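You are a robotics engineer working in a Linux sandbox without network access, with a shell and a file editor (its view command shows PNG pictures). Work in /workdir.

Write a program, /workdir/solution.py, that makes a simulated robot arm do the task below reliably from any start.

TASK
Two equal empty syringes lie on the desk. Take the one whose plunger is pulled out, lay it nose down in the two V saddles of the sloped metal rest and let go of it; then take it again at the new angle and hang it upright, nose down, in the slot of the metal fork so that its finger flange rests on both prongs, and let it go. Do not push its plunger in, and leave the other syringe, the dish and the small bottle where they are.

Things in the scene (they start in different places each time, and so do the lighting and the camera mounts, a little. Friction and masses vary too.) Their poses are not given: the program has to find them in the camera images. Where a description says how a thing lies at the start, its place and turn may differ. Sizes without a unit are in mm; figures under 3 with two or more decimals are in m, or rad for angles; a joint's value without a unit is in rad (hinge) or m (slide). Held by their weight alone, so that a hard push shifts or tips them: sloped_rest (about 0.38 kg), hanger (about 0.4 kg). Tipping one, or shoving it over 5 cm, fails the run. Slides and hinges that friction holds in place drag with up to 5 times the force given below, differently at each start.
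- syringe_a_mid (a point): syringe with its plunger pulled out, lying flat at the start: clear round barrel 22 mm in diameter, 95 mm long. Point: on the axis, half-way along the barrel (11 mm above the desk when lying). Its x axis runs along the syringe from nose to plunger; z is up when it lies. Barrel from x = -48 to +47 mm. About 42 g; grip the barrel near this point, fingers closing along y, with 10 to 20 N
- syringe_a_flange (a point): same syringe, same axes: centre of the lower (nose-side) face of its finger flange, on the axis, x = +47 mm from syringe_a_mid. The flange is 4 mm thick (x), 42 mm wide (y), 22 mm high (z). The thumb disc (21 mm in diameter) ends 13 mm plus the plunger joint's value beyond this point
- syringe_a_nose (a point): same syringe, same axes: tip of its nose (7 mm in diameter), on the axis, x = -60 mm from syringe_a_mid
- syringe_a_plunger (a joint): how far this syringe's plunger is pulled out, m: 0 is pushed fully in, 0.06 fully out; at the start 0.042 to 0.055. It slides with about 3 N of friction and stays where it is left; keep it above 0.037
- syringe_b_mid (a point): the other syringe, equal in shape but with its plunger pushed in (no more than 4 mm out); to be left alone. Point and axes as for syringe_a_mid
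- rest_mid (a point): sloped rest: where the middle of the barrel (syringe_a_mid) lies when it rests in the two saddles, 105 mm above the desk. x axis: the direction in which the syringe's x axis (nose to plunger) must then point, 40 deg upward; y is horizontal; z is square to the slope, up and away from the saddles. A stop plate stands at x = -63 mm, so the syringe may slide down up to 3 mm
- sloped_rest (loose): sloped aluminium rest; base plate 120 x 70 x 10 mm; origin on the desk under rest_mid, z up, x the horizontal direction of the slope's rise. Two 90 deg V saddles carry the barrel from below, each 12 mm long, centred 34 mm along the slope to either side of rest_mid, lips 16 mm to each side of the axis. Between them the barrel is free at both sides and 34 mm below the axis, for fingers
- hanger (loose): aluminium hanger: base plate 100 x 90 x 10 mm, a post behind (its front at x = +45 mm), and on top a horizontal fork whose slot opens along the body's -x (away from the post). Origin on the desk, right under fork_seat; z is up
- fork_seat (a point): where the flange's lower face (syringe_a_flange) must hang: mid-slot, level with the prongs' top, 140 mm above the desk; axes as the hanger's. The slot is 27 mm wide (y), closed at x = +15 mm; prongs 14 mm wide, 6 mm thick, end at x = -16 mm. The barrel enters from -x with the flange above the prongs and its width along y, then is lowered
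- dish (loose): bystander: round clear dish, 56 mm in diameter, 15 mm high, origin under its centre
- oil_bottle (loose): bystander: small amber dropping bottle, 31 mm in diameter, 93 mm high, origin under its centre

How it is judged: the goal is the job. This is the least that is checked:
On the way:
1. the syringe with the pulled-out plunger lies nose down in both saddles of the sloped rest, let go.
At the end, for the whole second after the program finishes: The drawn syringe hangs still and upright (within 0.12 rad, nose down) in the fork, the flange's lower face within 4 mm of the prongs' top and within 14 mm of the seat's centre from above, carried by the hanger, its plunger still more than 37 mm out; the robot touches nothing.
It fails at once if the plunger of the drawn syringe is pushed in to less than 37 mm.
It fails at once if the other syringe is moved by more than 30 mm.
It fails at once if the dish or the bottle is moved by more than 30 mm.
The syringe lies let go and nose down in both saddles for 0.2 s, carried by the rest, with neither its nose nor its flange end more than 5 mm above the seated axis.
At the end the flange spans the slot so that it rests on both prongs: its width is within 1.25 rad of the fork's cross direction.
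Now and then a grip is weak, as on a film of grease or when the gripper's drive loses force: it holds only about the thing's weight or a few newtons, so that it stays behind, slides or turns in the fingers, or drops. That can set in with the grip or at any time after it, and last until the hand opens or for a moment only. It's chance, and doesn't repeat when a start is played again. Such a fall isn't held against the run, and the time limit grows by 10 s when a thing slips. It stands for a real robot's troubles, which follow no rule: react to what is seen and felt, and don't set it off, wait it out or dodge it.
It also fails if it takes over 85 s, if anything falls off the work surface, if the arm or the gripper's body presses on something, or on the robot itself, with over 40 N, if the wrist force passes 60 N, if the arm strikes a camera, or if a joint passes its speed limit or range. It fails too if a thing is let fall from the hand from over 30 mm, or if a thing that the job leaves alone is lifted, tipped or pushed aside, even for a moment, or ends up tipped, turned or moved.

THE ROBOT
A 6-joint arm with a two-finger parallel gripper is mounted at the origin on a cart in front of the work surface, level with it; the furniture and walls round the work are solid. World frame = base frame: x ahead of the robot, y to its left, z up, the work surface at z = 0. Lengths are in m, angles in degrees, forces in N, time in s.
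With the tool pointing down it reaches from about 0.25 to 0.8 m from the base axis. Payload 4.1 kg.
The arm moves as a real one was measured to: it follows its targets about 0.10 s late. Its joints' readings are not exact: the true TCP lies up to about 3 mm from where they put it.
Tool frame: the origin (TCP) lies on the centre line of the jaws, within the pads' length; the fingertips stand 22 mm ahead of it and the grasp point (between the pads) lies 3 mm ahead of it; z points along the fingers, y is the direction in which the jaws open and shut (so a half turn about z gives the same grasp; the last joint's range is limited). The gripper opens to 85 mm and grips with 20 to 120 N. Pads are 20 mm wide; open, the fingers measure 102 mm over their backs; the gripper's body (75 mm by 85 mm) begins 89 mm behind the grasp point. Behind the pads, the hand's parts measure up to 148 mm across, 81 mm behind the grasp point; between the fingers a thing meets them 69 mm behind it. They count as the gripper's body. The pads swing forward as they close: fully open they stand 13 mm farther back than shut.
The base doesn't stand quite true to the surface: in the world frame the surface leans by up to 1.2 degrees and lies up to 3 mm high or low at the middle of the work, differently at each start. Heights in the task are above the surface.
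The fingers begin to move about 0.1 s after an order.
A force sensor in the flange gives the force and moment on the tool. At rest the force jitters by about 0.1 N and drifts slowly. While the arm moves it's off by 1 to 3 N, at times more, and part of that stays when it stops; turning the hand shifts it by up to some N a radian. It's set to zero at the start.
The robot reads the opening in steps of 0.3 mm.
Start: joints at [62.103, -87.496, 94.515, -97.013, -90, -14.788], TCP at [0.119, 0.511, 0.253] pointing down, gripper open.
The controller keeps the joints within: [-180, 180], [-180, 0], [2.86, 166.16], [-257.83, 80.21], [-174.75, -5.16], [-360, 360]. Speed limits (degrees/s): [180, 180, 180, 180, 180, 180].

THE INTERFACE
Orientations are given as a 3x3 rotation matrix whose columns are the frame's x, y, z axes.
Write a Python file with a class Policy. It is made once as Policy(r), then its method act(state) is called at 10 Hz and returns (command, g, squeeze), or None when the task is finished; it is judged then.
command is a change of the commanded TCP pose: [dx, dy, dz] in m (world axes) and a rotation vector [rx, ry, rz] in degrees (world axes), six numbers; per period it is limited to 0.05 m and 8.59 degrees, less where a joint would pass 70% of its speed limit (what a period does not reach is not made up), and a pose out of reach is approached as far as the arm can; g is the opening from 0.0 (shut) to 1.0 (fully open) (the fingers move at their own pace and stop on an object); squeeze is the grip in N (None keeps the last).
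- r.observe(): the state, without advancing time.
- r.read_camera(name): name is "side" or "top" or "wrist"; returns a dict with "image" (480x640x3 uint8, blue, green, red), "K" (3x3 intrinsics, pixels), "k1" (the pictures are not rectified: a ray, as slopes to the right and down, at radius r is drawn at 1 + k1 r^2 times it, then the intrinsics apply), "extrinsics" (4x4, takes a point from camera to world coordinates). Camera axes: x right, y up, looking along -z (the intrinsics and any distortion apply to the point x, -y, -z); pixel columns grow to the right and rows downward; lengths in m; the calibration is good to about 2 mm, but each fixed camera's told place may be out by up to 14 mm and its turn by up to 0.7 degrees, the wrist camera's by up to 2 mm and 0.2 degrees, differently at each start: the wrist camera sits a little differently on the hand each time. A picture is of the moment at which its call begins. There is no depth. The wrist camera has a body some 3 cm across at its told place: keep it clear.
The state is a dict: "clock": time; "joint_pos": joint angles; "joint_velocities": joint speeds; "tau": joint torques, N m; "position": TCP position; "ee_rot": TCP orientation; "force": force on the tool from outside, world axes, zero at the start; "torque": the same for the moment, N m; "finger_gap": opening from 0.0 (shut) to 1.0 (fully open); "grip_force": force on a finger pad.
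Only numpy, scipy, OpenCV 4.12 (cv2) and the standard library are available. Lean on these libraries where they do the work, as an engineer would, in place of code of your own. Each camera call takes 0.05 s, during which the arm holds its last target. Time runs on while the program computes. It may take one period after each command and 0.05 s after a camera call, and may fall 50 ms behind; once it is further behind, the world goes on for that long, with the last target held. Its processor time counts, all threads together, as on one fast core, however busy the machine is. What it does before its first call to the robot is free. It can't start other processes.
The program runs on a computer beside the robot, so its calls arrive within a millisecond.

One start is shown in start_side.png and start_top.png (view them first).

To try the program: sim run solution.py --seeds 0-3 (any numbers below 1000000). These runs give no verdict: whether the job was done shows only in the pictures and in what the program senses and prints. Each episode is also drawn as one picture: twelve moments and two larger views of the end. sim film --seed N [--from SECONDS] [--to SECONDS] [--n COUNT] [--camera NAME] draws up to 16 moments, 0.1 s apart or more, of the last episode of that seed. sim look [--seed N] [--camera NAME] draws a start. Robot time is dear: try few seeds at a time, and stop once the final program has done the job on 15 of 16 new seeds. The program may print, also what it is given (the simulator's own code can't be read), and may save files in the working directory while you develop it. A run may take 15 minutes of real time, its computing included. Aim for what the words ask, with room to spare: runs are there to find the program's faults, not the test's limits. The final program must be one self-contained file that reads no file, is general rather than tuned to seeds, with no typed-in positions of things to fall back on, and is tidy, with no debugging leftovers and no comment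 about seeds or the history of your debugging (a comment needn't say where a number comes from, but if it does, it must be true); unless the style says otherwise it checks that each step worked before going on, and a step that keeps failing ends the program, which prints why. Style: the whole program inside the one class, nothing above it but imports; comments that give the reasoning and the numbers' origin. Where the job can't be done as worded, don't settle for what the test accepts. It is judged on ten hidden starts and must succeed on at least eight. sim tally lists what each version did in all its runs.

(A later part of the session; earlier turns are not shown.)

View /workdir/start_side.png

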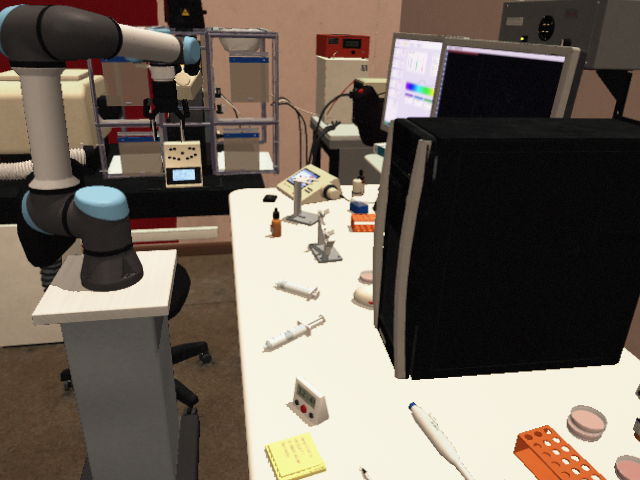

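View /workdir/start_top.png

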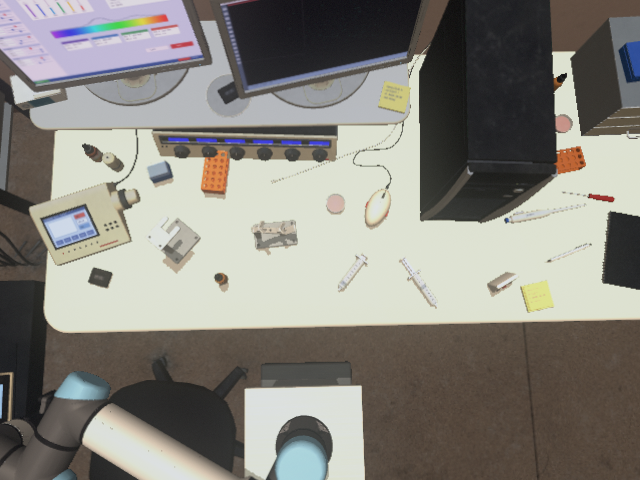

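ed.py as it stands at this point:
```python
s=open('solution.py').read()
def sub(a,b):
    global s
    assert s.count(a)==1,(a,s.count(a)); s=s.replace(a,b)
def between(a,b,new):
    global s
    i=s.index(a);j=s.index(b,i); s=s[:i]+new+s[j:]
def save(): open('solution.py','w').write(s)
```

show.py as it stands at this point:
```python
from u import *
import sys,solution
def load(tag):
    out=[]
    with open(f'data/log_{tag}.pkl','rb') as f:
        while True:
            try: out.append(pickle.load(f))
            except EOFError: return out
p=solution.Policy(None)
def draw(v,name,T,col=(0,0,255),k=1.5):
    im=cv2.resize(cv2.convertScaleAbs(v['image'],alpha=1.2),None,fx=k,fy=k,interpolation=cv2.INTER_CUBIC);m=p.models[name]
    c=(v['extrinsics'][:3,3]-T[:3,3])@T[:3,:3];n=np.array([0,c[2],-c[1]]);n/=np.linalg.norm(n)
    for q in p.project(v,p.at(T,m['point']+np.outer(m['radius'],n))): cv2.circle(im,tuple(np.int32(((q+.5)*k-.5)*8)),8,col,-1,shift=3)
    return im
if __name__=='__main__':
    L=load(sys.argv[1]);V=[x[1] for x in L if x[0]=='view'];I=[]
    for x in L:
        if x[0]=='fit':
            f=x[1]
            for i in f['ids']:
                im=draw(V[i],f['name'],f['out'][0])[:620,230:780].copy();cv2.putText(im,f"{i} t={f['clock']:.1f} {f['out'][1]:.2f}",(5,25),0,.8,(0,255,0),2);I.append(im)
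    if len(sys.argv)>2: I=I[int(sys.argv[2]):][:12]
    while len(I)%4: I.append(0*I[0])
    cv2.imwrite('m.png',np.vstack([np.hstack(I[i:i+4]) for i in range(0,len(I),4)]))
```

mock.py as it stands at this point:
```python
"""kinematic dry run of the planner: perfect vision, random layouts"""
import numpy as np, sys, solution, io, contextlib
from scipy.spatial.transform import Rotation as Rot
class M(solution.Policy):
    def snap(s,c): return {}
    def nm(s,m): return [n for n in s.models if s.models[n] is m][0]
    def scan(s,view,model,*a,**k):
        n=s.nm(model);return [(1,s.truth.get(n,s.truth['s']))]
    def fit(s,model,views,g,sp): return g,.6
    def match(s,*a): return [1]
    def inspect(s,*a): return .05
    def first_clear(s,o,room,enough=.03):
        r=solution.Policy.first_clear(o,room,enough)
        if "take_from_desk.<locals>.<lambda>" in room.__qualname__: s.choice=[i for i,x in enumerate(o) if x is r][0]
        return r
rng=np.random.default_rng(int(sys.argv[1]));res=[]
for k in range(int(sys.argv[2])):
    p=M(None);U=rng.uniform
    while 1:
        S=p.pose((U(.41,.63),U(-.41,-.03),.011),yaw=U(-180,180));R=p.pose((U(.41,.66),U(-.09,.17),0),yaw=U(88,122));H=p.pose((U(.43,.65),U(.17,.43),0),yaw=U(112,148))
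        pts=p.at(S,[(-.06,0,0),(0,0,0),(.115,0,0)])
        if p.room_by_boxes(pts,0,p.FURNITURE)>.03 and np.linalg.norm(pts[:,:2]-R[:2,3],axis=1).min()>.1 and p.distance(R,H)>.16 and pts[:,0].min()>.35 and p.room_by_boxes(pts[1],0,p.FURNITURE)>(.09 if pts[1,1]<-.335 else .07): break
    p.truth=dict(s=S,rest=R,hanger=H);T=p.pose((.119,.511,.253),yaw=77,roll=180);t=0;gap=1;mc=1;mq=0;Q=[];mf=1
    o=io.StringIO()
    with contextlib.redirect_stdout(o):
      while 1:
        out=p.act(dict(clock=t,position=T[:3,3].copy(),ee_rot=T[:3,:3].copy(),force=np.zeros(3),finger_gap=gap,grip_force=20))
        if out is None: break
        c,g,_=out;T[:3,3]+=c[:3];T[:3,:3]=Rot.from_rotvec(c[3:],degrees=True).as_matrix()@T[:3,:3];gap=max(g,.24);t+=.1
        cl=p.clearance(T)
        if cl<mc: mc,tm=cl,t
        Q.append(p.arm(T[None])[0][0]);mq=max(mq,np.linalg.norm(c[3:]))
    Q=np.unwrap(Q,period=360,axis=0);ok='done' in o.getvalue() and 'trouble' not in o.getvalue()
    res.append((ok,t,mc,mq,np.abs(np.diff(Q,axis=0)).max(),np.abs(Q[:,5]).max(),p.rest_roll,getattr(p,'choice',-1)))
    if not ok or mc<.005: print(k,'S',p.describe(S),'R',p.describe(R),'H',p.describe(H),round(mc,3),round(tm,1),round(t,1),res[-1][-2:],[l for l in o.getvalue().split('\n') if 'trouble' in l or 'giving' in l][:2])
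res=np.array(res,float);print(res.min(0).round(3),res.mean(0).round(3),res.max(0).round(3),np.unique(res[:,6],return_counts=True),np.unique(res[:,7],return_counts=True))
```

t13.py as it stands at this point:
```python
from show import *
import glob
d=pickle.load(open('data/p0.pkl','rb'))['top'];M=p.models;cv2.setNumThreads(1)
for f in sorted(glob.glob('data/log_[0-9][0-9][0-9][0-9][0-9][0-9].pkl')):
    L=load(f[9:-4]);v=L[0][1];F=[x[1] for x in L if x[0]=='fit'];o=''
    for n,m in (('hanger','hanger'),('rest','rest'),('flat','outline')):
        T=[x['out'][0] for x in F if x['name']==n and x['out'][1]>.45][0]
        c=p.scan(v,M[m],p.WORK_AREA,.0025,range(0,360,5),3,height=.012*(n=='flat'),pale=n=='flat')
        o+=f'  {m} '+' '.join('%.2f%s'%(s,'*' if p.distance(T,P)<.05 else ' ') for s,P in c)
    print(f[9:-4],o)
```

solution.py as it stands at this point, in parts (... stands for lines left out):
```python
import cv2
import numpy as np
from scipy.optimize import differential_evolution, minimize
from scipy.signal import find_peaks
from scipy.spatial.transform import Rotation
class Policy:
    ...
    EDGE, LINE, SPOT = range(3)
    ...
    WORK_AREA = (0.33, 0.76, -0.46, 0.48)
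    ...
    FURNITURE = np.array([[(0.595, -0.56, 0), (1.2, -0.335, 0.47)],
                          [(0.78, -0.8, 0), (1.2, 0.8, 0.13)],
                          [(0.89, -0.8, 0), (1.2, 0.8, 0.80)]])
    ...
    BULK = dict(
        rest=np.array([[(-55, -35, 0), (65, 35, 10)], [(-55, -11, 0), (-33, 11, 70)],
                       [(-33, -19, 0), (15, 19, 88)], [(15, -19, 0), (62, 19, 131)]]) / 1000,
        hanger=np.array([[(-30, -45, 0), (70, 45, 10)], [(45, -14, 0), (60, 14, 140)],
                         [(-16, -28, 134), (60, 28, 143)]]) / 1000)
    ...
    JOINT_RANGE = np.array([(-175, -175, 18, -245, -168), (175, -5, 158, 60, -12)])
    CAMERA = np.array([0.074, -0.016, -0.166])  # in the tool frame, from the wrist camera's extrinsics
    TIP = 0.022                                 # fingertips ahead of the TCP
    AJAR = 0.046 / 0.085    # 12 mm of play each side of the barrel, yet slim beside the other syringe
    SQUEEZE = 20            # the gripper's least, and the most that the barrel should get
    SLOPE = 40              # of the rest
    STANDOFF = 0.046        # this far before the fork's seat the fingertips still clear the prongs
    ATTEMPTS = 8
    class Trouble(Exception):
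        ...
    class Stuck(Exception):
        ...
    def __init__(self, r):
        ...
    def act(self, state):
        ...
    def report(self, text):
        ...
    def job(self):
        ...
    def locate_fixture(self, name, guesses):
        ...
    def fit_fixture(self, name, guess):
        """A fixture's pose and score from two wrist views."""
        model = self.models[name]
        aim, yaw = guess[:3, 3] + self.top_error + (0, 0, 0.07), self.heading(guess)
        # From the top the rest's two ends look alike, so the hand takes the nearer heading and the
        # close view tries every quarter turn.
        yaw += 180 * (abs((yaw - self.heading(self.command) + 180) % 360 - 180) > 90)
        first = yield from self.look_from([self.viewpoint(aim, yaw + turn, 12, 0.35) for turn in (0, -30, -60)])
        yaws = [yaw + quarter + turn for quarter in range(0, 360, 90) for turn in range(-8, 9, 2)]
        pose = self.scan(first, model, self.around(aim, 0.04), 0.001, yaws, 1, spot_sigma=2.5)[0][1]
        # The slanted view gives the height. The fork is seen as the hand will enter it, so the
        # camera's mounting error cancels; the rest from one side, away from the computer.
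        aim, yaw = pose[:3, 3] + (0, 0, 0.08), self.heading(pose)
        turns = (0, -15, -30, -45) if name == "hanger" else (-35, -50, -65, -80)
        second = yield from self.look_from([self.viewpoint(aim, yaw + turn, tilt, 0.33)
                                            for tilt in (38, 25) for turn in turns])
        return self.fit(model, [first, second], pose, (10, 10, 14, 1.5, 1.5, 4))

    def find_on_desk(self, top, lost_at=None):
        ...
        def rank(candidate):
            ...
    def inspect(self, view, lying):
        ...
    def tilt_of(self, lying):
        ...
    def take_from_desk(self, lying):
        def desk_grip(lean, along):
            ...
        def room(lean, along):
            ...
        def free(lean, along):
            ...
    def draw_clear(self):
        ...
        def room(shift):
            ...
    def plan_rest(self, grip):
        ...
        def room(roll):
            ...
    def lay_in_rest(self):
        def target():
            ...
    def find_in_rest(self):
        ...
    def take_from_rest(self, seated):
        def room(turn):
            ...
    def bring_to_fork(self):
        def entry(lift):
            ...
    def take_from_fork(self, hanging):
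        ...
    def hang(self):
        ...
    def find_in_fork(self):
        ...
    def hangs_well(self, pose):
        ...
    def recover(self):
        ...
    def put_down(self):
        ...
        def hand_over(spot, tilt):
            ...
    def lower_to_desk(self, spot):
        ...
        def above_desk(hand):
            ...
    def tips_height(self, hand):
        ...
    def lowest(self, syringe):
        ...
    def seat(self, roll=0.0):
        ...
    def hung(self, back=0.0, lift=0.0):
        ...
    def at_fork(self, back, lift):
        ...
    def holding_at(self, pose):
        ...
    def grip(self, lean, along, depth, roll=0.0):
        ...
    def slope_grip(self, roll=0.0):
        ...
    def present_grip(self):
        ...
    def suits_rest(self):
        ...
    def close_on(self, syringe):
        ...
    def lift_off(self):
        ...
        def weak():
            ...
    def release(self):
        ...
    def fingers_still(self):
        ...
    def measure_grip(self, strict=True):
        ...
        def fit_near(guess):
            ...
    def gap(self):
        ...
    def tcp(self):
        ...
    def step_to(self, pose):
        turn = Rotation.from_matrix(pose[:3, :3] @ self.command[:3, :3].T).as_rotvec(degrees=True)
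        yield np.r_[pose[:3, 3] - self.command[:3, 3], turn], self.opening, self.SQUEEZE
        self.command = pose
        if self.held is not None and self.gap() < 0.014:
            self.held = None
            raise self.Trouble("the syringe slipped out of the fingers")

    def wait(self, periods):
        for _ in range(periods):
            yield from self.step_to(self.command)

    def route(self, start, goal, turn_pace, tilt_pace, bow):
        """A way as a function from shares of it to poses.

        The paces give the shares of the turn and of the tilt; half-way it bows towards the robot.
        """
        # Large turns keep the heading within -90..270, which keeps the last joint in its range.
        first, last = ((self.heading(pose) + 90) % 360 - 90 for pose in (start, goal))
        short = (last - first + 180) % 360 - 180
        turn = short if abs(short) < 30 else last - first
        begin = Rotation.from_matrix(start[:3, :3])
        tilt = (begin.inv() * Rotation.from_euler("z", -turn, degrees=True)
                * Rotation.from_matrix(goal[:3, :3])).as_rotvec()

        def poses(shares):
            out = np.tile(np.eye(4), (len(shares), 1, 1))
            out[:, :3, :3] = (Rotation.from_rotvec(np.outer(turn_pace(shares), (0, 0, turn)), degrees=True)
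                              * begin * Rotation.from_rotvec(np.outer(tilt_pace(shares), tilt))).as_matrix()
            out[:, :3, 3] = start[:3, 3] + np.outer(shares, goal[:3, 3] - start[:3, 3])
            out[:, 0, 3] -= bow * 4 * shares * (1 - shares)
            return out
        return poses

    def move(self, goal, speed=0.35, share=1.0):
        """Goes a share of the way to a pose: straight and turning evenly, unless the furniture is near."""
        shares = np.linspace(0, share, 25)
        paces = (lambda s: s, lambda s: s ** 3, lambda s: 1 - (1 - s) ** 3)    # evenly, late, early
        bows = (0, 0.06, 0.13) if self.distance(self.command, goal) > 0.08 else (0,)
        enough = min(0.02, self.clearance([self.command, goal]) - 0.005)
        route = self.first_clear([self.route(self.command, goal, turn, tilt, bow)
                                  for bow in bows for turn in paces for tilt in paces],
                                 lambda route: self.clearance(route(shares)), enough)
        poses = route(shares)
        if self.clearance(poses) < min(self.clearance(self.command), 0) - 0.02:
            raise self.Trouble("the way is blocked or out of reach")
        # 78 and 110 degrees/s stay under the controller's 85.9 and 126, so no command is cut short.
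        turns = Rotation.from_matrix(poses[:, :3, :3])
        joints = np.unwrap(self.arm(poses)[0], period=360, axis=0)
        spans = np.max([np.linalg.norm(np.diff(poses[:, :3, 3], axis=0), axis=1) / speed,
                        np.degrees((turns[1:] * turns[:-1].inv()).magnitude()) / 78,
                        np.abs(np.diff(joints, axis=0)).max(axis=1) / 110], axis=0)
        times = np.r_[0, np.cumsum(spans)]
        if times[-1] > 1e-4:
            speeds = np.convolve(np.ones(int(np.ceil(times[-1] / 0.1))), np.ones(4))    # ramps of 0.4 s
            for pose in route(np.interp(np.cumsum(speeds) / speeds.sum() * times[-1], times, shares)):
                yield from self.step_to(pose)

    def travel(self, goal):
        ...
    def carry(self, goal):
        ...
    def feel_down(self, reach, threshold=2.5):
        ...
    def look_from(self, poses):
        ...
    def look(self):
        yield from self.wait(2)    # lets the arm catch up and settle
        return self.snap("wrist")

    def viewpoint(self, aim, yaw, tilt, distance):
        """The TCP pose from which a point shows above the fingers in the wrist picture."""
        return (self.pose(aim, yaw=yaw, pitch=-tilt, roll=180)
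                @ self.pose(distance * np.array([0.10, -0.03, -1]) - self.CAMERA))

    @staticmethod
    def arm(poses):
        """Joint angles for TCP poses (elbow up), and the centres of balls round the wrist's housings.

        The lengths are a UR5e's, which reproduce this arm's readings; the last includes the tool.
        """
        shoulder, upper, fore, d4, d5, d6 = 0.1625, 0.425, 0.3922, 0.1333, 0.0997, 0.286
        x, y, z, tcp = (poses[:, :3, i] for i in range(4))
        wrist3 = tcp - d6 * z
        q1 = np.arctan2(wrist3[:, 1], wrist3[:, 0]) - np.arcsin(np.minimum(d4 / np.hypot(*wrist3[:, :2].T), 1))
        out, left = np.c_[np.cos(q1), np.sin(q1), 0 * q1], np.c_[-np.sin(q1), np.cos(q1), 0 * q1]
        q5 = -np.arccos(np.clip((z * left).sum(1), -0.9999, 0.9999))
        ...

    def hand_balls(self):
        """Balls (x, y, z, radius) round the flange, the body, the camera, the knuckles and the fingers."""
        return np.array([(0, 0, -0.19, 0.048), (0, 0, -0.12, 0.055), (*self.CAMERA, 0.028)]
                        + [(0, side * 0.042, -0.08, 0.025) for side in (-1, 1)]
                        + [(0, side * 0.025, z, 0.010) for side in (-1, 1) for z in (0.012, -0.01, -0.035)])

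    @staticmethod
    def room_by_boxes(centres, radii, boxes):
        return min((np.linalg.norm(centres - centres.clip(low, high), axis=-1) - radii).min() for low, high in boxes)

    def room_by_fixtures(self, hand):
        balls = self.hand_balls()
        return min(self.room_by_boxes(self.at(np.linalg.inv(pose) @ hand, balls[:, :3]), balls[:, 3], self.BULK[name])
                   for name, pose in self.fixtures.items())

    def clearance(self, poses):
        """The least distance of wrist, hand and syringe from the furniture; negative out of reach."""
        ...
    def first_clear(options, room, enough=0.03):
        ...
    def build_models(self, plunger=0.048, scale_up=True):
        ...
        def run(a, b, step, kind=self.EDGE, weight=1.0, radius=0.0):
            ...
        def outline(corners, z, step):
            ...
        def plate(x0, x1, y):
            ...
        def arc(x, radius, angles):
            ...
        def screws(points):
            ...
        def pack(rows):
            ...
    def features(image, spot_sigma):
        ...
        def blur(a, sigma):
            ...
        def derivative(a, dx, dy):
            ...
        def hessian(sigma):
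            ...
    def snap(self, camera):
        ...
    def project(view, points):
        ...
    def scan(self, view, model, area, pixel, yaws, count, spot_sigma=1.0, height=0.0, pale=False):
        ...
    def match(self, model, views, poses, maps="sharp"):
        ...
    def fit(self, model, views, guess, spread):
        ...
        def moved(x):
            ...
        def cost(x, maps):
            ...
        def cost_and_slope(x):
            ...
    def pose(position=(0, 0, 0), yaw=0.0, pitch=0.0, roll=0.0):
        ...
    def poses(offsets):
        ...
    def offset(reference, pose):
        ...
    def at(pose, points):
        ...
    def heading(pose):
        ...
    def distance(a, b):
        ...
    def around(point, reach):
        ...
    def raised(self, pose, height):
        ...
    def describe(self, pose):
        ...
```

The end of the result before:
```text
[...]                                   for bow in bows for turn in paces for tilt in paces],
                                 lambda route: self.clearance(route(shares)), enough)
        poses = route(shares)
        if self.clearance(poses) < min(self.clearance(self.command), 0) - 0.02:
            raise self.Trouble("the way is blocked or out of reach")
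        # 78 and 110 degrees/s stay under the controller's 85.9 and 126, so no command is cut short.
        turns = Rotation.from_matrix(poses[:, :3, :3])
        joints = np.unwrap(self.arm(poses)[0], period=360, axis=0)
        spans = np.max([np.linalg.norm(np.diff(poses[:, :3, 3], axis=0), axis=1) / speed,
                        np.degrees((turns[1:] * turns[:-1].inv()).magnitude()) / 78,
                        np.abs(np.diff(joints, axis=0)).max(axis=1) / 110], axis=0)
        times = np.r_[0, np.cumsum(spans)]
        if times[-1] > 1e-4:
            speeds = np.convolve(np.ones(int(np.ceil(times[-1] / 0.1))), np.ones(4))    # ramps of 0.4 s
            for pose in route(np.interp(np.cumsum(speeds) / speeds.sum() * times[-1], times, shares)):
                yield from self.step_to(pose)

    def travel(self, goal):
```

```bash
cd /workdir; python3 - <<'E'
from ed import *
between("    def route(self","        begin = Rotation.from_matrix(start",'''    def turn_to(self, goal):
        """The turn about the vertical to a pose: the short way, unless the last joint would run out."""
        turn = self.wrap(self.heading(goal) - self.heading(self.command))
        now, then = self.arm(np.array([self.command, goal]))[0][:, 5]
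        measured = self.state["joint_pos"][5]
        # Pointing down, the joint turns against the heading. It ends at 360; stopping large turns
        # at 310 leaves room for the small ones that follow.
        end = measured + self.wrap(now - measured) - turn + self.wrap(then - now + turn)
        return turn + np.copysign(360, end) * (abs(end) > (310 if abs(turn) > 30 else 355))

    def route(self, start, goal, turn, turn_pace, tilt_pace, bow):
        """A way as a function from shares of it to poses.

        The paces give the shares of the turn and of the tilt; half-way it bows towards the robot.
        """
''')
sub('''        route = self.first_clear([self.route(self.command, goal, turn, tilt, bow)
                                  for bow in bows for turn in paces for tilt in paces],''','''        turn = self.turn_to(goal)
        route = self.first_clear([self.route(self.command, goal, turn, turn_pace, tilt_pace, bow)
                                  for bow in bows for turn_pace in paces for tilt_pace in paces],''')
sub("yaw += 180 * (abs((yaw - self.heading(self.command) + 180) % 360 - 180) > 90)","yaw += 180 * (abs(self.wrap(yaw - self.heading(self.command))) > 90)")
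sub('''            raise self.Trouble("the syringe slipped out of the fingers")
''','''            raise self.Trouble("the syringe slipped out of the fingers")
        yield from self.check_following(90, 22)    # under way it lags by less than two periods' travel

    def check_following(self, shift, turn):
        """If the arm is over shift mm or turn degrees off its command, stops and adopts its real pose."""
        error = self.offset(self.command, self.tcp())
        if np.linalg.norm(error[:3]) > shift or np.linalg.norm(error[3:]) > turn:
            for _ in range(4):
                yield np.zeros(6), self.opening, self.SQUEEZE
            self.command = self.tcp()
            raise self.Trouble("the arm did not follow its command")
''')
sub("        return self.snap(\"wrist\")\n","        yield from self.check_following(3, 1)\n        return self.snap(\"wrist\")\n")
sub("    @staticmethod\n    def heading(pose):","    @staticmethod\n    def wrap(angle):\n        return (angle + 180) % 360 - 180\n\n    @staticmethod\n    def heading(pose):")
save()
m=open('mock.py').read()
m=m.replace("finger_gap=gap,","finger_gap=gap,joint_pos=np.r_[np.zeros(5),q6],").replace("t=0;gap=1","t=0;q6=-14.8;gap=1").replace("Q.append(p.arm(T[None])[0][0]);","Q.append(p.arm(T[None])[0][0]);q6+=p.wrap(Q[-1][5]-q6);")
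m=m.replace("yaw=U(-180,180))","yaw=U(-180,180) if k%2 else U(-115,-55))").replace("return [(1,s.truth.get(n,s.truth['s']))]","return [(1,s.truth.get(n,s.truth['s'])@s.pose(yaw=np.random.uniform(-4,4)))]")
open('mock.py','w').write(m)
E
for i in 4 5 6 7; do python3 mock.py $i 100 > mk$i.txt & done; wait; cat mk[4-7].txt
python3 - <<'E'
from show import *
import glob
w=np.zeros(4)
for f in glob.glob('data/log_[0-9][0-9][0-9][0-9][0-9][0-9].pkl'):
    if f[9:15] in('614276','504921'): continue
    prev=None
    for x in load(f[9:-4]):
        if x[0]=='st':
            p.state=x[1];e=p.offset(x[2],p.tcp());w[:2]=np.maximum(w[:2],[np.linalg.norm(e[:3]),np.linalg.norm(e[3:])])
        if x[0]=='view' and x[1]['camera']=='wrist': prev=x[1]['st'];p.state=prev;T=p.tcp()
        elif x[0]=='st' and prev is not None:
            e=p.offset(x[2],T);w[2:]=np.maximum(w[2:],[np.linalg.norm(e[:3]),np.linalg.norm(e[3:])]);prev=None
print('worst lag moving / at pictures',w)
E
```

```text
[ 1.00000e+00  2.97000e+01  1.70000e-02  6.75000e+00  6.37100e+00
  1.30347e+02 -4.00000e+01  0.00000e+00] [ 1.0000e+00  3.2571e+01  5.0000e-02  7.6220e+00  9.3760e+00  2.0018e+02
 -4.2000e+00  6.0000e-02] [1.00000e+00 3.54000e+01 1.35000e-01 7.80600e+00 1.10170e+01 3.09651e+02
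 0.00000e+00 4.00000e+00] (array([-40., -30., -20., -10.,   0.]), array([ 4,  2,  4, 12, 78])) (array([0., 2., 4.]), array([98,  1,  1]))
[ 1.00000e+00  2.97000e+01  1.40000e-02  6.75000e+00  7.18700e+00
  1.25556e+02 -4.00000e+01  0.00000e+00] [ 1.0000e+00  3.2927e+01  5.1000e-02  7.6640e+00  9.6330e+00  2.0482e+02
 -3.4000e+00  2.0000e-01] [1.0000e+00 3.7900e+01 1.4500e-01 7.9500e+00 1.0994e+01 2.9929e+02
 0.0000e+00 4.0000e+00] (array([-40., -30., -20., -10.,   0.]), array([ 3,  1,  4, 11, 81])) (array([0., 2., 4.]), array([94,  2,  4]))
[ 1.00000e+00  2.99000e+01  1.60000e-02  7.23800e+00  6.41500e+00
  1.28414e+02 -4.00000e+01  0.00000e+00] [ 1.00000e+00  3.27540e+01  4.60000e-02  7.65100e+00  9.43800e+00
  2.06961e+02 -1.90000e+00  1.20000e-01] [1.00000e+00 3.47000e+01 1.18000e-01 7.79900e+00 1.10120e+01 3.03174e+02
 0.00000e+00 4.00000e+00] (array([-40., -30., -20., -10.,   0.]), array([ 1,  1,  3,  6, 89])) (array([0., 2., 4.]), array([96,  2,  2]))
[ 1.00000e+00  2.99000e+01  1.80000e-02  6.75000e+00  6.94100e+00
  1.31686e+02 -4.00000e+01  0.00000e+00] [ 1.00000e+00  3.28330e+01  5.30000e-02  7.64200e+00  9.52400e+00
  2.03927e+02 -4.10000e+00  1.40000e-01] [1.0000e+00 3.5800e+01 1.6700e-01 7.9280e+00 1.1005e+01 3.1238e+02
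 0.0000e+00 4.0000e+00] (array([-40., -30., -20., -10.,   0.]), array([ 4,  5,  2,  6, 83])) (array([0., 2., 4.]), array([94,  5,  1]))
worst lag moving / at pictures [67.5368 14.9861  8.7306  1.9501]
```

```bash
cd /workdir; python3 - <<'E'
from show import *
import glob
w=np.zeros(4)
for f in glob.glob('data/log_[0-9][0-9][0-9][0-9][0-9][0-9].pkl'):
    if f[9:15] in('614276','774405','121371','681372'): continue   # older format: command logged one step ahead
    prev=None
    for x in load(f[9:-4]):
        if x[0]=='st':
            p.state=x[1];e=p.offset(x[2],p.tcp());w[:2]=np.maximum(w[:2],[np.linalg.norm(e[:3]),np.linalg.norm(e[3:])])
        if x[0]=='view' and x[1]['camera']=='wrist': prev=x[1]['st'];p.state=prev;T=p.tcp()
        elif x[0]=='st' and prev is not None:
            e=p.offset(x[2],T);w[2:]=np.maximum(w[2:],[np.linalg.norm(e[:3]),np.linalg.norm(e[3:])]);prev=None
print('worst lag moving / at pictures',w)
E
sim run solution.py --seeds 506 | cut -c1-140
```

```text
worst lag moving / at pictures [32.9003  7.2845  0.3986  0.0921]
seed 506: ran (34.61 s, 0.61 s of it while the program computed)
  peaks (forces smoothed over 0.04 s; joint_speed as a share of its limit): {'wrist_N': 8.21, 'joint_speed': 0.52}
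  printed:
      3.1 s  hanger: at [542. 397.  -4.] mm, heading 141, match 0.57
      5.7 s  rest: at [633. 138.   0.] mm, heading 107, match 0.59
      8.7 s  syringe: at [545. -42.  11.] mm, heading -90, match 0.63, rod 0.72
     10.0 s  its plunger is 50 mm out
     22.8 s  in the rest: nose and flange [ 0.2 -1.2] mm high, match 0.53
     33.3 s  in the fork: off by [ 0.5 -0.1 -1.  -0.3 -0.1 -0.3] (mm, degrees), match 0.63
     33.3 s  done: the syringe hangs in the fork
seed 506 drawn, picture: /workdir/pics/film_48_506.png
1 run
```

```bash
cd /workdir; sed -i 's/check_following(90, 22)    # under way it lags by less than two periods. travel/check_following(70, 16)    # two periods'"'"' travel; under way it lags by one/' solution.py; grep -n "check_following(70" solution.py; awk 'length>120{print FNR": "length}' solution.py; md5sum solution.py; sim run solution.py --seeds 600-607 > fin2.txt; grep -Ev "hanger: at|rest: at|printed|drawn, pic" fin2.txt | cut -c1-140
```

```text
599:        yield from self.check_following(70, 16)    # two periods' travel; under way it lags by one
dcaecdb1dec0bb9ea6dc96b9533778b5  solution.py
seed 600: ran (34.77 s, 0.67 s of it while the program computed)
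  peaks (forces smoothed over 0.04 s; joint_speed as a share of its limit): {'wrist_N': 6.64, 'joint_speed': 0.55}
      8.4 s  syringe: at [486. -80.   5.] mm, heading -95, match 0.62, rod 0.70
      9.8 s  its plunger is 54 mm out
     22.9 s  in the rest: nose and flange [-2.  -1.7] mm high, match 0.57
     33.4 s  in the fork: off by [ 1.6 -0.1 -0.3  1.7  0.5 -0.1] (mm, degrees), match 0.58
     33.4 s  done: the syringe hangs in the fork
seed 601: ran (34.56 s, 0.66 s of it while the program computed)
  peaks (forces smoothed over 0.04 s; joint_speed as a share of its limit): {'wrist_N': 16.1, 'joint_speed': 0.52}
      8.9 s  syringe: at [ 397. -217.   15.] mm, heading -100, match 0.62, rod 0.81
     10.3 s  its plunger is 56 mm out
     22.6 s  in the rest: nose and flange [-0.7 -2.4] mm high, match 0.63
     33.2 s  in the fork: off by [-0.4 -0.5 -2.  -0.8  0.5 -0.4] (mm, degrees), match 0.63
     33.2 s  done: the syringe hangs in the fork
seed 602: ran (31.98 s, 0.63 s of it while the program computed)
  peaks (forces smoothed over 0.04 s; joint_speed as a share of its limit): {'wrist_N': 10.74, 'joint_speed': 0.44}
      7.2 s  syringe: at [ 467. -263.   15.] mm, heading 6, match 0.62, rod 0.77
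      8.6 s  its plunger is 48 mm out
     20.9 s  in the rest: nose and flange [-2.7 -3. ] mm high, match 0.66
     30.6 s  in the fork: off by [-0.1 -0.6 -1.2  0.   0.3 -0. ] (mm, degrees), match 0.64
     30.6 s  done: the syringe hangs in the fork
seed 603: ran (31.97 s, 0.77 s of it while the program computed)
  peaks (forces smoothed over 0.04 s; joint_speed as a share of its limit): {'wrist_N': 4.65, 'joint_speed': 0.43}
      7.4 s  syringe: at [ 545. -355.    3.] mm, heading 102, match 0.62, rod 0.78
      9.5 s  its plunger is 49 mm out
     20.1 s  in the rest: nose and flange [-0.7 -0. ] mm high, match 0.71
     30.6 s  in the fork: off by [ 0.6 -0.2 -1.  -0.  -0.2 -0.2] (mm, degrees), match 0.66
     30.6 s  done: the syringe hangs in the fork
seed 604: ran (33.63 s, 0.73 s of it while the program computed)
  peaks (forces smoothed over 0.04 s; joint_speed as a share of its limit): {'wrist_N': 13.93, 'joint_speed': 0.44}
      7.2 s  syringe: at [ 423. -272.   15.] mm, heading 34, match 0.63, rod 0.78
      8.7 s  its plunger is 54 mm out
     20.7 s  in the rest: nose and flange [-4.5 -4.5] mm high, match 0.58
     32.3 s  in the fork: off by [ 0.2 -0.3 -0.5 -0.1  0.   0. ] (mm, degrees), match 0.56
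     32.3 s  done: the syringe hangs in the fork
seed 605: ran (32.38 s, 0.68 s of it while the program computed)
  peaks (forces smoothed over 0.04 s; joint_speed as a share of its limit): {'wrist_N': 14.8, 'joint_speed': 0.39}
      7.6 s  syringe: at [ 369. -377.    3.] mm, heading 88, match 0.61, rod 0.56
      9.0 s  its plunger is 46 mm out
     20.4 s  in the rest: nose and flange [-1.4 -0.4] mm high, match 0.62
     31.0 s  in the fork: off by [ 0.6 -0.1 -0.9 -0.   0.1 -0.3] (mm, degrees), match 0.60
     31.0 s  done: the syringe hangs in the fork
seed 606: ran (38.78 s, 0.63 s of it while the program computed)
  peaks (forces smoothed over 0.04 s; joint_speed as a share of its limit): {'wrist_N': 9.07, 'joint_speed': 0.51}
      8.7 s  syringe: at [ 467. -216.   10.] mm, heading -121, match 0.70, rod 0.77
     10.1 s  its plunger is 53 mm out
     22.4 s  in the rest: nose and flange [1.4 0.7] mm high, match 0.62
     24.6 s  trouble: the grip went weak
     26.9 s  in the rest: nose and flange [7. 1.] mm high, match 0.60
     37.4 s  in the fork: off by [ 0.8 -0.3 -1.3 -0.2  0.3 -0.2] (mm, degrees), match 0.65
     37.4 s  done: the syringe hangs in the fork
seed 607: ran (32.87 s, 0.68 s of it while the program computed)
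  peaks (forces smoothed over 0.04 s; joint_speed as a share of its limit): {'wrist_N': 17.51, 'joint_speed': 0.45}
      7.8 s  syringe: at [538. -76.  11.] mm, heading -177, match 0.66, rod 0.79
      9.2 s  its plunger is 53 mm out
     20.6 s  in the rest: nose and flange [-1.4 -1.4] mm high, match 0.63
     31.5 s  in the fork: off by [-0.1  0.1 -0.2 -0.  -0.  -0.3] (mm, degrees), match 0.58
     31.5 s  done: the syringe hangs in the fork
8 run
```

```bash
cd /workdir; sim run solution.py --seeds 608-615 > fin3.txt; grep -Ev "hanger: at|rest: at|printed|drawn, pic" fin3.txt | cut -c1-140
python3 - <<'E'
import re,cv2,numpy as np,subprocess
t=open('fin2.txt').read()+open('fin3.txt').read();W=[];D=[]
for s,f in re.findall(r'seed (\d+) drawn, picture: (\S+)',t):
    im=cv2.imread(f);w=im[675:,:600];top=im[675:,600:]
    l=cv2.imread(subprocess.run(['sim','look','--seed',s,'--camera','top'],capture_output=True,text=True).stdout.split()[-1])
    l=cv2.resize(l,top.shape[1::-1],interpolation=cv2.INTER_AREA)
    g=lambda a:cv2.cvtColor(a,cv2.COLOR_BGR2GRAY).astype(float)
    a,b=g(l),g(top);b=np.clip(b*np.median(a[200:290,150:420])/np.median(b[200:290,150:420]),0,255)
    d=cv2.resize(np.dstack([b,b,a]).astype(np.uint8)[140:310,110:480],None,fx=1.5,fy=1.5);cv2.putText(d,s,(4,20),0,.7,(0,160,0),2);D.append(d)
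    w=w[40:330,220:440].copy();cv2.putText(w,s,(4,20),0,.7,(0,160,0),2);W.append(w)
cv2.imwrite('m.png',np.vstack([np.hstack(W[:8]),np.hstack(W[8:])]))
cv2.imwrite('m2.png',np.vstack([np.hstack(D[i:i+4]) for i in range(0,16,4)]))
E
```

View /workdir/m.png

View /workdir/m2.png

```text
seed 608: ran (34.62 s, 0.82 s of it while the program computed)
  peaks (forces smoothed over 0.04 s; joint_speed as a share of its limit): {'wrist_N': 17.06, 'joint_speed': 0.45}
      9.6 s  syringe: at [ 441. -212.    6.] mm, heading 75, match 0.62, rod 0.73
     11.0 s  its plunger is 52 mm out
     22.3 s  in the rest: nose and flange [-0.7 -1.4] mm high, match 0.65
     33.3 s  in the fork: off by [-2.9 -0.4 -1.8 -0.5  0.4 -0.1] (mm, degrees), match 0.60
     33.3 s  done: the syringe hangs in the fork
seed 609: ran (32.99 s, 0.69 s of it while the program computed)
  peaks (forces smoothed over 0.04 s; joint_speed as a share of its limit): {'wrist_N': 10.21, 'joint_speed': 0.52}
      7.4 s  syringe: at [588. -69.  12.] mm, heading 67, match 0.64, rod 0.69
      8.8 s  its plunger is 53 mm out
     20.8 s  in the rest: nose and flange [-2.6 -1.9] mm high, match 0.63
     31.6 s  in the fork: off by [ 0.1 -0.3 -0.7 -0.4  0.2 -0.2] (mm, degrees), match 0.69
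     31.6 s  done: the syringe hangs in the fork
seed 610: ran (35.82 s, 1.12 s of it while the program computed)
  peaks (forces smoothed over 0.04 s; joint_speed as a share of its limit): {'wrist_N': 9.42, 'joint_speed': 0.55}
      8.7 s  syringe: at [ 428. -182.   12.] mm, heading -62, match 0.59, rod 0.58
     10.1 s  its plunger is 43 mm out
     16.2 s  the syringe moved in the fingers by [-0.1  0.5 -1.2  1.9  6.   0. ] (mm, degrees)
     23.1 s  in the rest: nose and flange [-2.4 -2.3] mm high, match 0.56
     34.5 s  in the fork: off by [-1.3  0.  -1.2  1.2 -0.2 -0.4] (mm, degrees), match 0.51
     34.5 s  done: the syringe hangs in the fork
seed 611: ran (34.93 s, 0.57 s of it while the program computed)
  peaks (forces smoothed over 0.04 s; joint_speed as a share of its limit): {'wrist_N': 10.36, 'joint_speed': 0.55}
      8.8 s  syringe: at [ 492. -167.    8.] mm, heading -111, match 0.62, rod 0.71
     10.2 s  its plunger is 47 mm out
     22.1 s  in the rest: nose and flange [-1.9 -2.2] mm high, match 0.62
     33.6 s  in the fork: off by [-1.2  0.2 -0.4  1.8 -0.2 -0.5] (mm, degrees), match 0.54
     33.6 s  done: the syringe hangs in the fork
seed 612: ran (34.83 s, 0.73 s of it while the program computed)
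  peaks (forces smoothed over 0.04 s; joint_speed as a share of its limit): {'wrist_N': 10.27, 'joint_speed': 0.56}
      8.8 s  syringe: at [ 452. -364.   13.] mm, heading -131, match 0.57, rod 0.65
     10.2 s  its plunger is 43 mm out
     22.5 s  in the rest: nose and flange [-2.6 -2.3] mm high, match 0.65
     33.5 s  in the fork: off by [ 0.3 -0.  -0.6 -0.4 -0.1 -0.3] (mm, degrees), match 0.59
     33.5 s  done: the syringe hangs in the fork
seed 613: ran (32.45 s, 0.65 s of it while the program computed)
  peaks (forces smoothed over 0.04 s; joint_speed as a share of its limit): {'wrist_N': 8.91, 'joint_speed': 0.44}
      7.2 s  syringe: at [ 375. -208.   10.] mm, heading 54, match 0.60, rod 0.70
      8.6 s  its plunger is 40 mm out
     20.2 s  in the rest: nose and flange [-1.5 -1. ] mm high, match 0.64
     31.1 s  in the fork: off by [-0.  -0.   0.1  0.  -0.3 -0.2] (mm, degrees), match 0.60
     31.1 s  done: the syringe hangs in the fork
seed 614: ran (33.94 s, 0.64 s of it while the program computed)
  peaks (forces smoothed over 0.04 s; joint_speed as a share of its limit): {'wrist_N': 9.23, 'joint_speed': 0.49}
      8.1 s  syringe: at [ 560. -276.   10.] mm, heading 158, match 0.51, rod 0.52
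     10.1 s  its plunger is 49 mm out
     21.7 s  in the rest: nose and flange [-3.3 -3. ] mm high, match 0.64
     32.6 s  in the fork: off by [-0.1 -0.1  0.1 -0.2 -0.5  0.2] (mm, degrees), match 0.60
     32.6 s  done: the syringe hangs in the fork
seed 615: ran (32.97 s, 0.77 s of it while the program computed)
  peaks (forces smoothed over 0.04 s; joint_speed as a share of its limit): {'wrist_N': 16.11, 'joint_speed': 0.37}
      7.8 s  syringe: at [ 490. -280.   12.] mm, heading 125, match 0.63, rod 0.75
      9.2 s  its plunger is 44 mm out
     20.6 s  in the rest: nose and flange [-1.5 -3. ] mm high, match 0.56
     31.6 s  in the fork: off by [ 0.2 -0.4 -0.5  0.1 -0.3  0.1] (mm, degrees), match 0.64
     31.6 s  done: the syringe hangs in the fork
8 run
```

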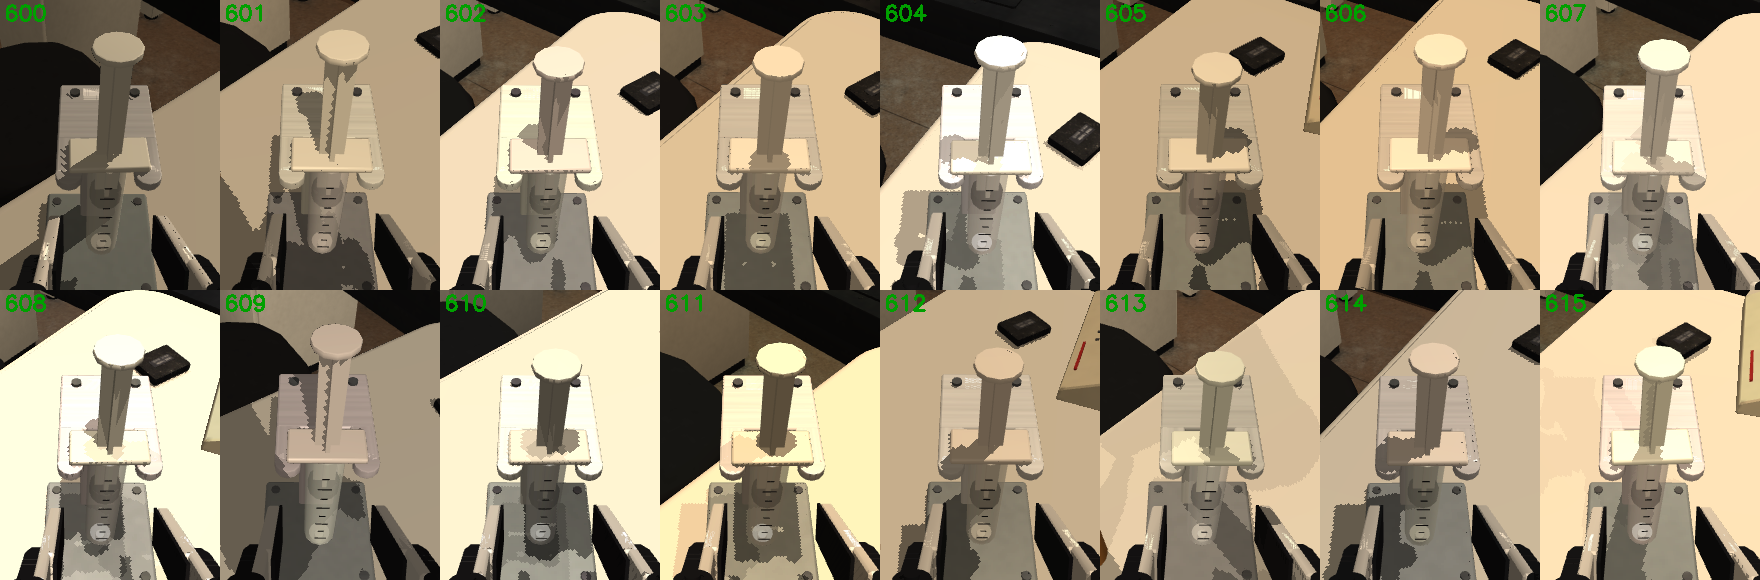

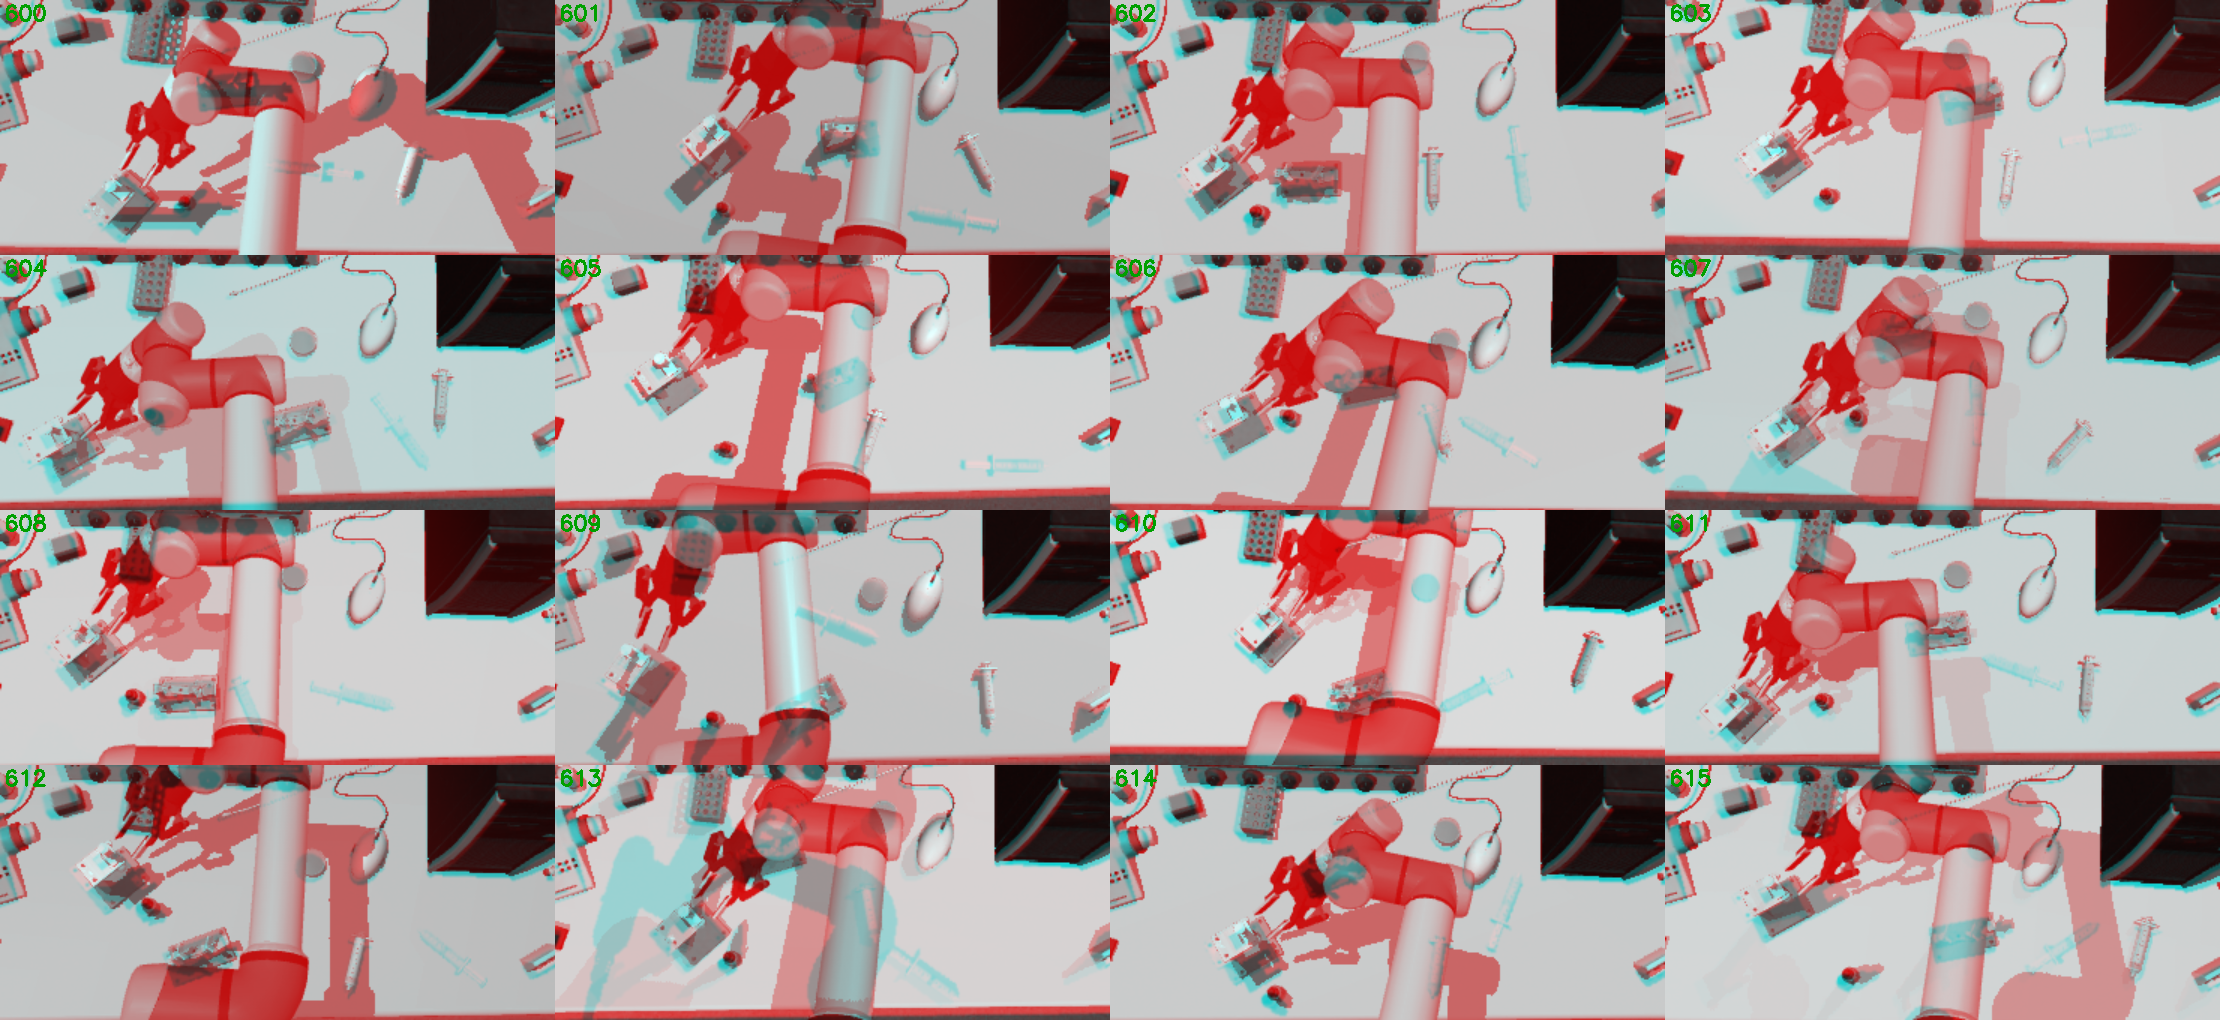

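```bash
cd /workdir && md5sum solution.py && sim tally solution.py 2>&1 | tail -40
```

```text
dcaecdb1dec0bb9ea6dc96b9533778b5  solution.py
versions 1-15: 30 runs
version 16, emu_23.py: 1 runs, on seeds 23; peak wrist force 27 N, highest fall 26 mm, largest shift of a thing to be left alone 0 mm
version 17, emu_26.py: 1 runs, on seeds 26; peak wrist force 8 N, highest fall 0 mm, largest shift of a thing to be left alone 0 mm
version 18, emu_23.py: 1 runs, on seeds 23; peak wrist force 11 N, highest fall 0 mm, largest shift of a thing to be left alone 0 mm
version 19, emu_23.py: 1 runs, on seeds 23; peak wrist force 11 N, highest fall 0 mm, largest shift of a thing to be left alone 0 mm
version 20, roll.py: 1 runs, on seeds 27; peak wrist force 12 N, highest fall 0 mm, largest shift of a thing to be left alone 0 mm
version 21, emu_23.py: 1 runs, on seeds 23; peak wrist force 8 N, highest fall 22 mm, largest shift of a thing to be left alone 0 mm
version 22, emu_28.py: 1 runs, on seeds 28; peak wrist force 10 N, highest fall 123 mm, largest shift of a thing to be left alone 0 mm
version 23, emu_28.py: 1 runs, on seeds 28; peak wrist force 12 N, highest fall 111 mm, largest shift of a thing to be left alone 0 mm
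version 24, emu_28.py: 1 runs, on seeds 28; peak wrist force 30 N, highest fall 123 mm, largest shift of a thing to be left alone 0 mm
version 25, solution.py: 8 runs, on seeds 500-507; peak wrist force 21 N, highest fall 42 mm, largest shift of a thing to be left alone 0 mm
version 26, solution.py: 1 runs, on seeds 506; peak wrist force 8 N, highest fall 0 mm, largest shift of a thing to be left alone 0 mm
version 27, solution.py as it stands: 16 runs, on seeds 600-615; peak wrist force 18 N, highest fall 0 mm, largest shift of a thing to be left alone 0 mm
```

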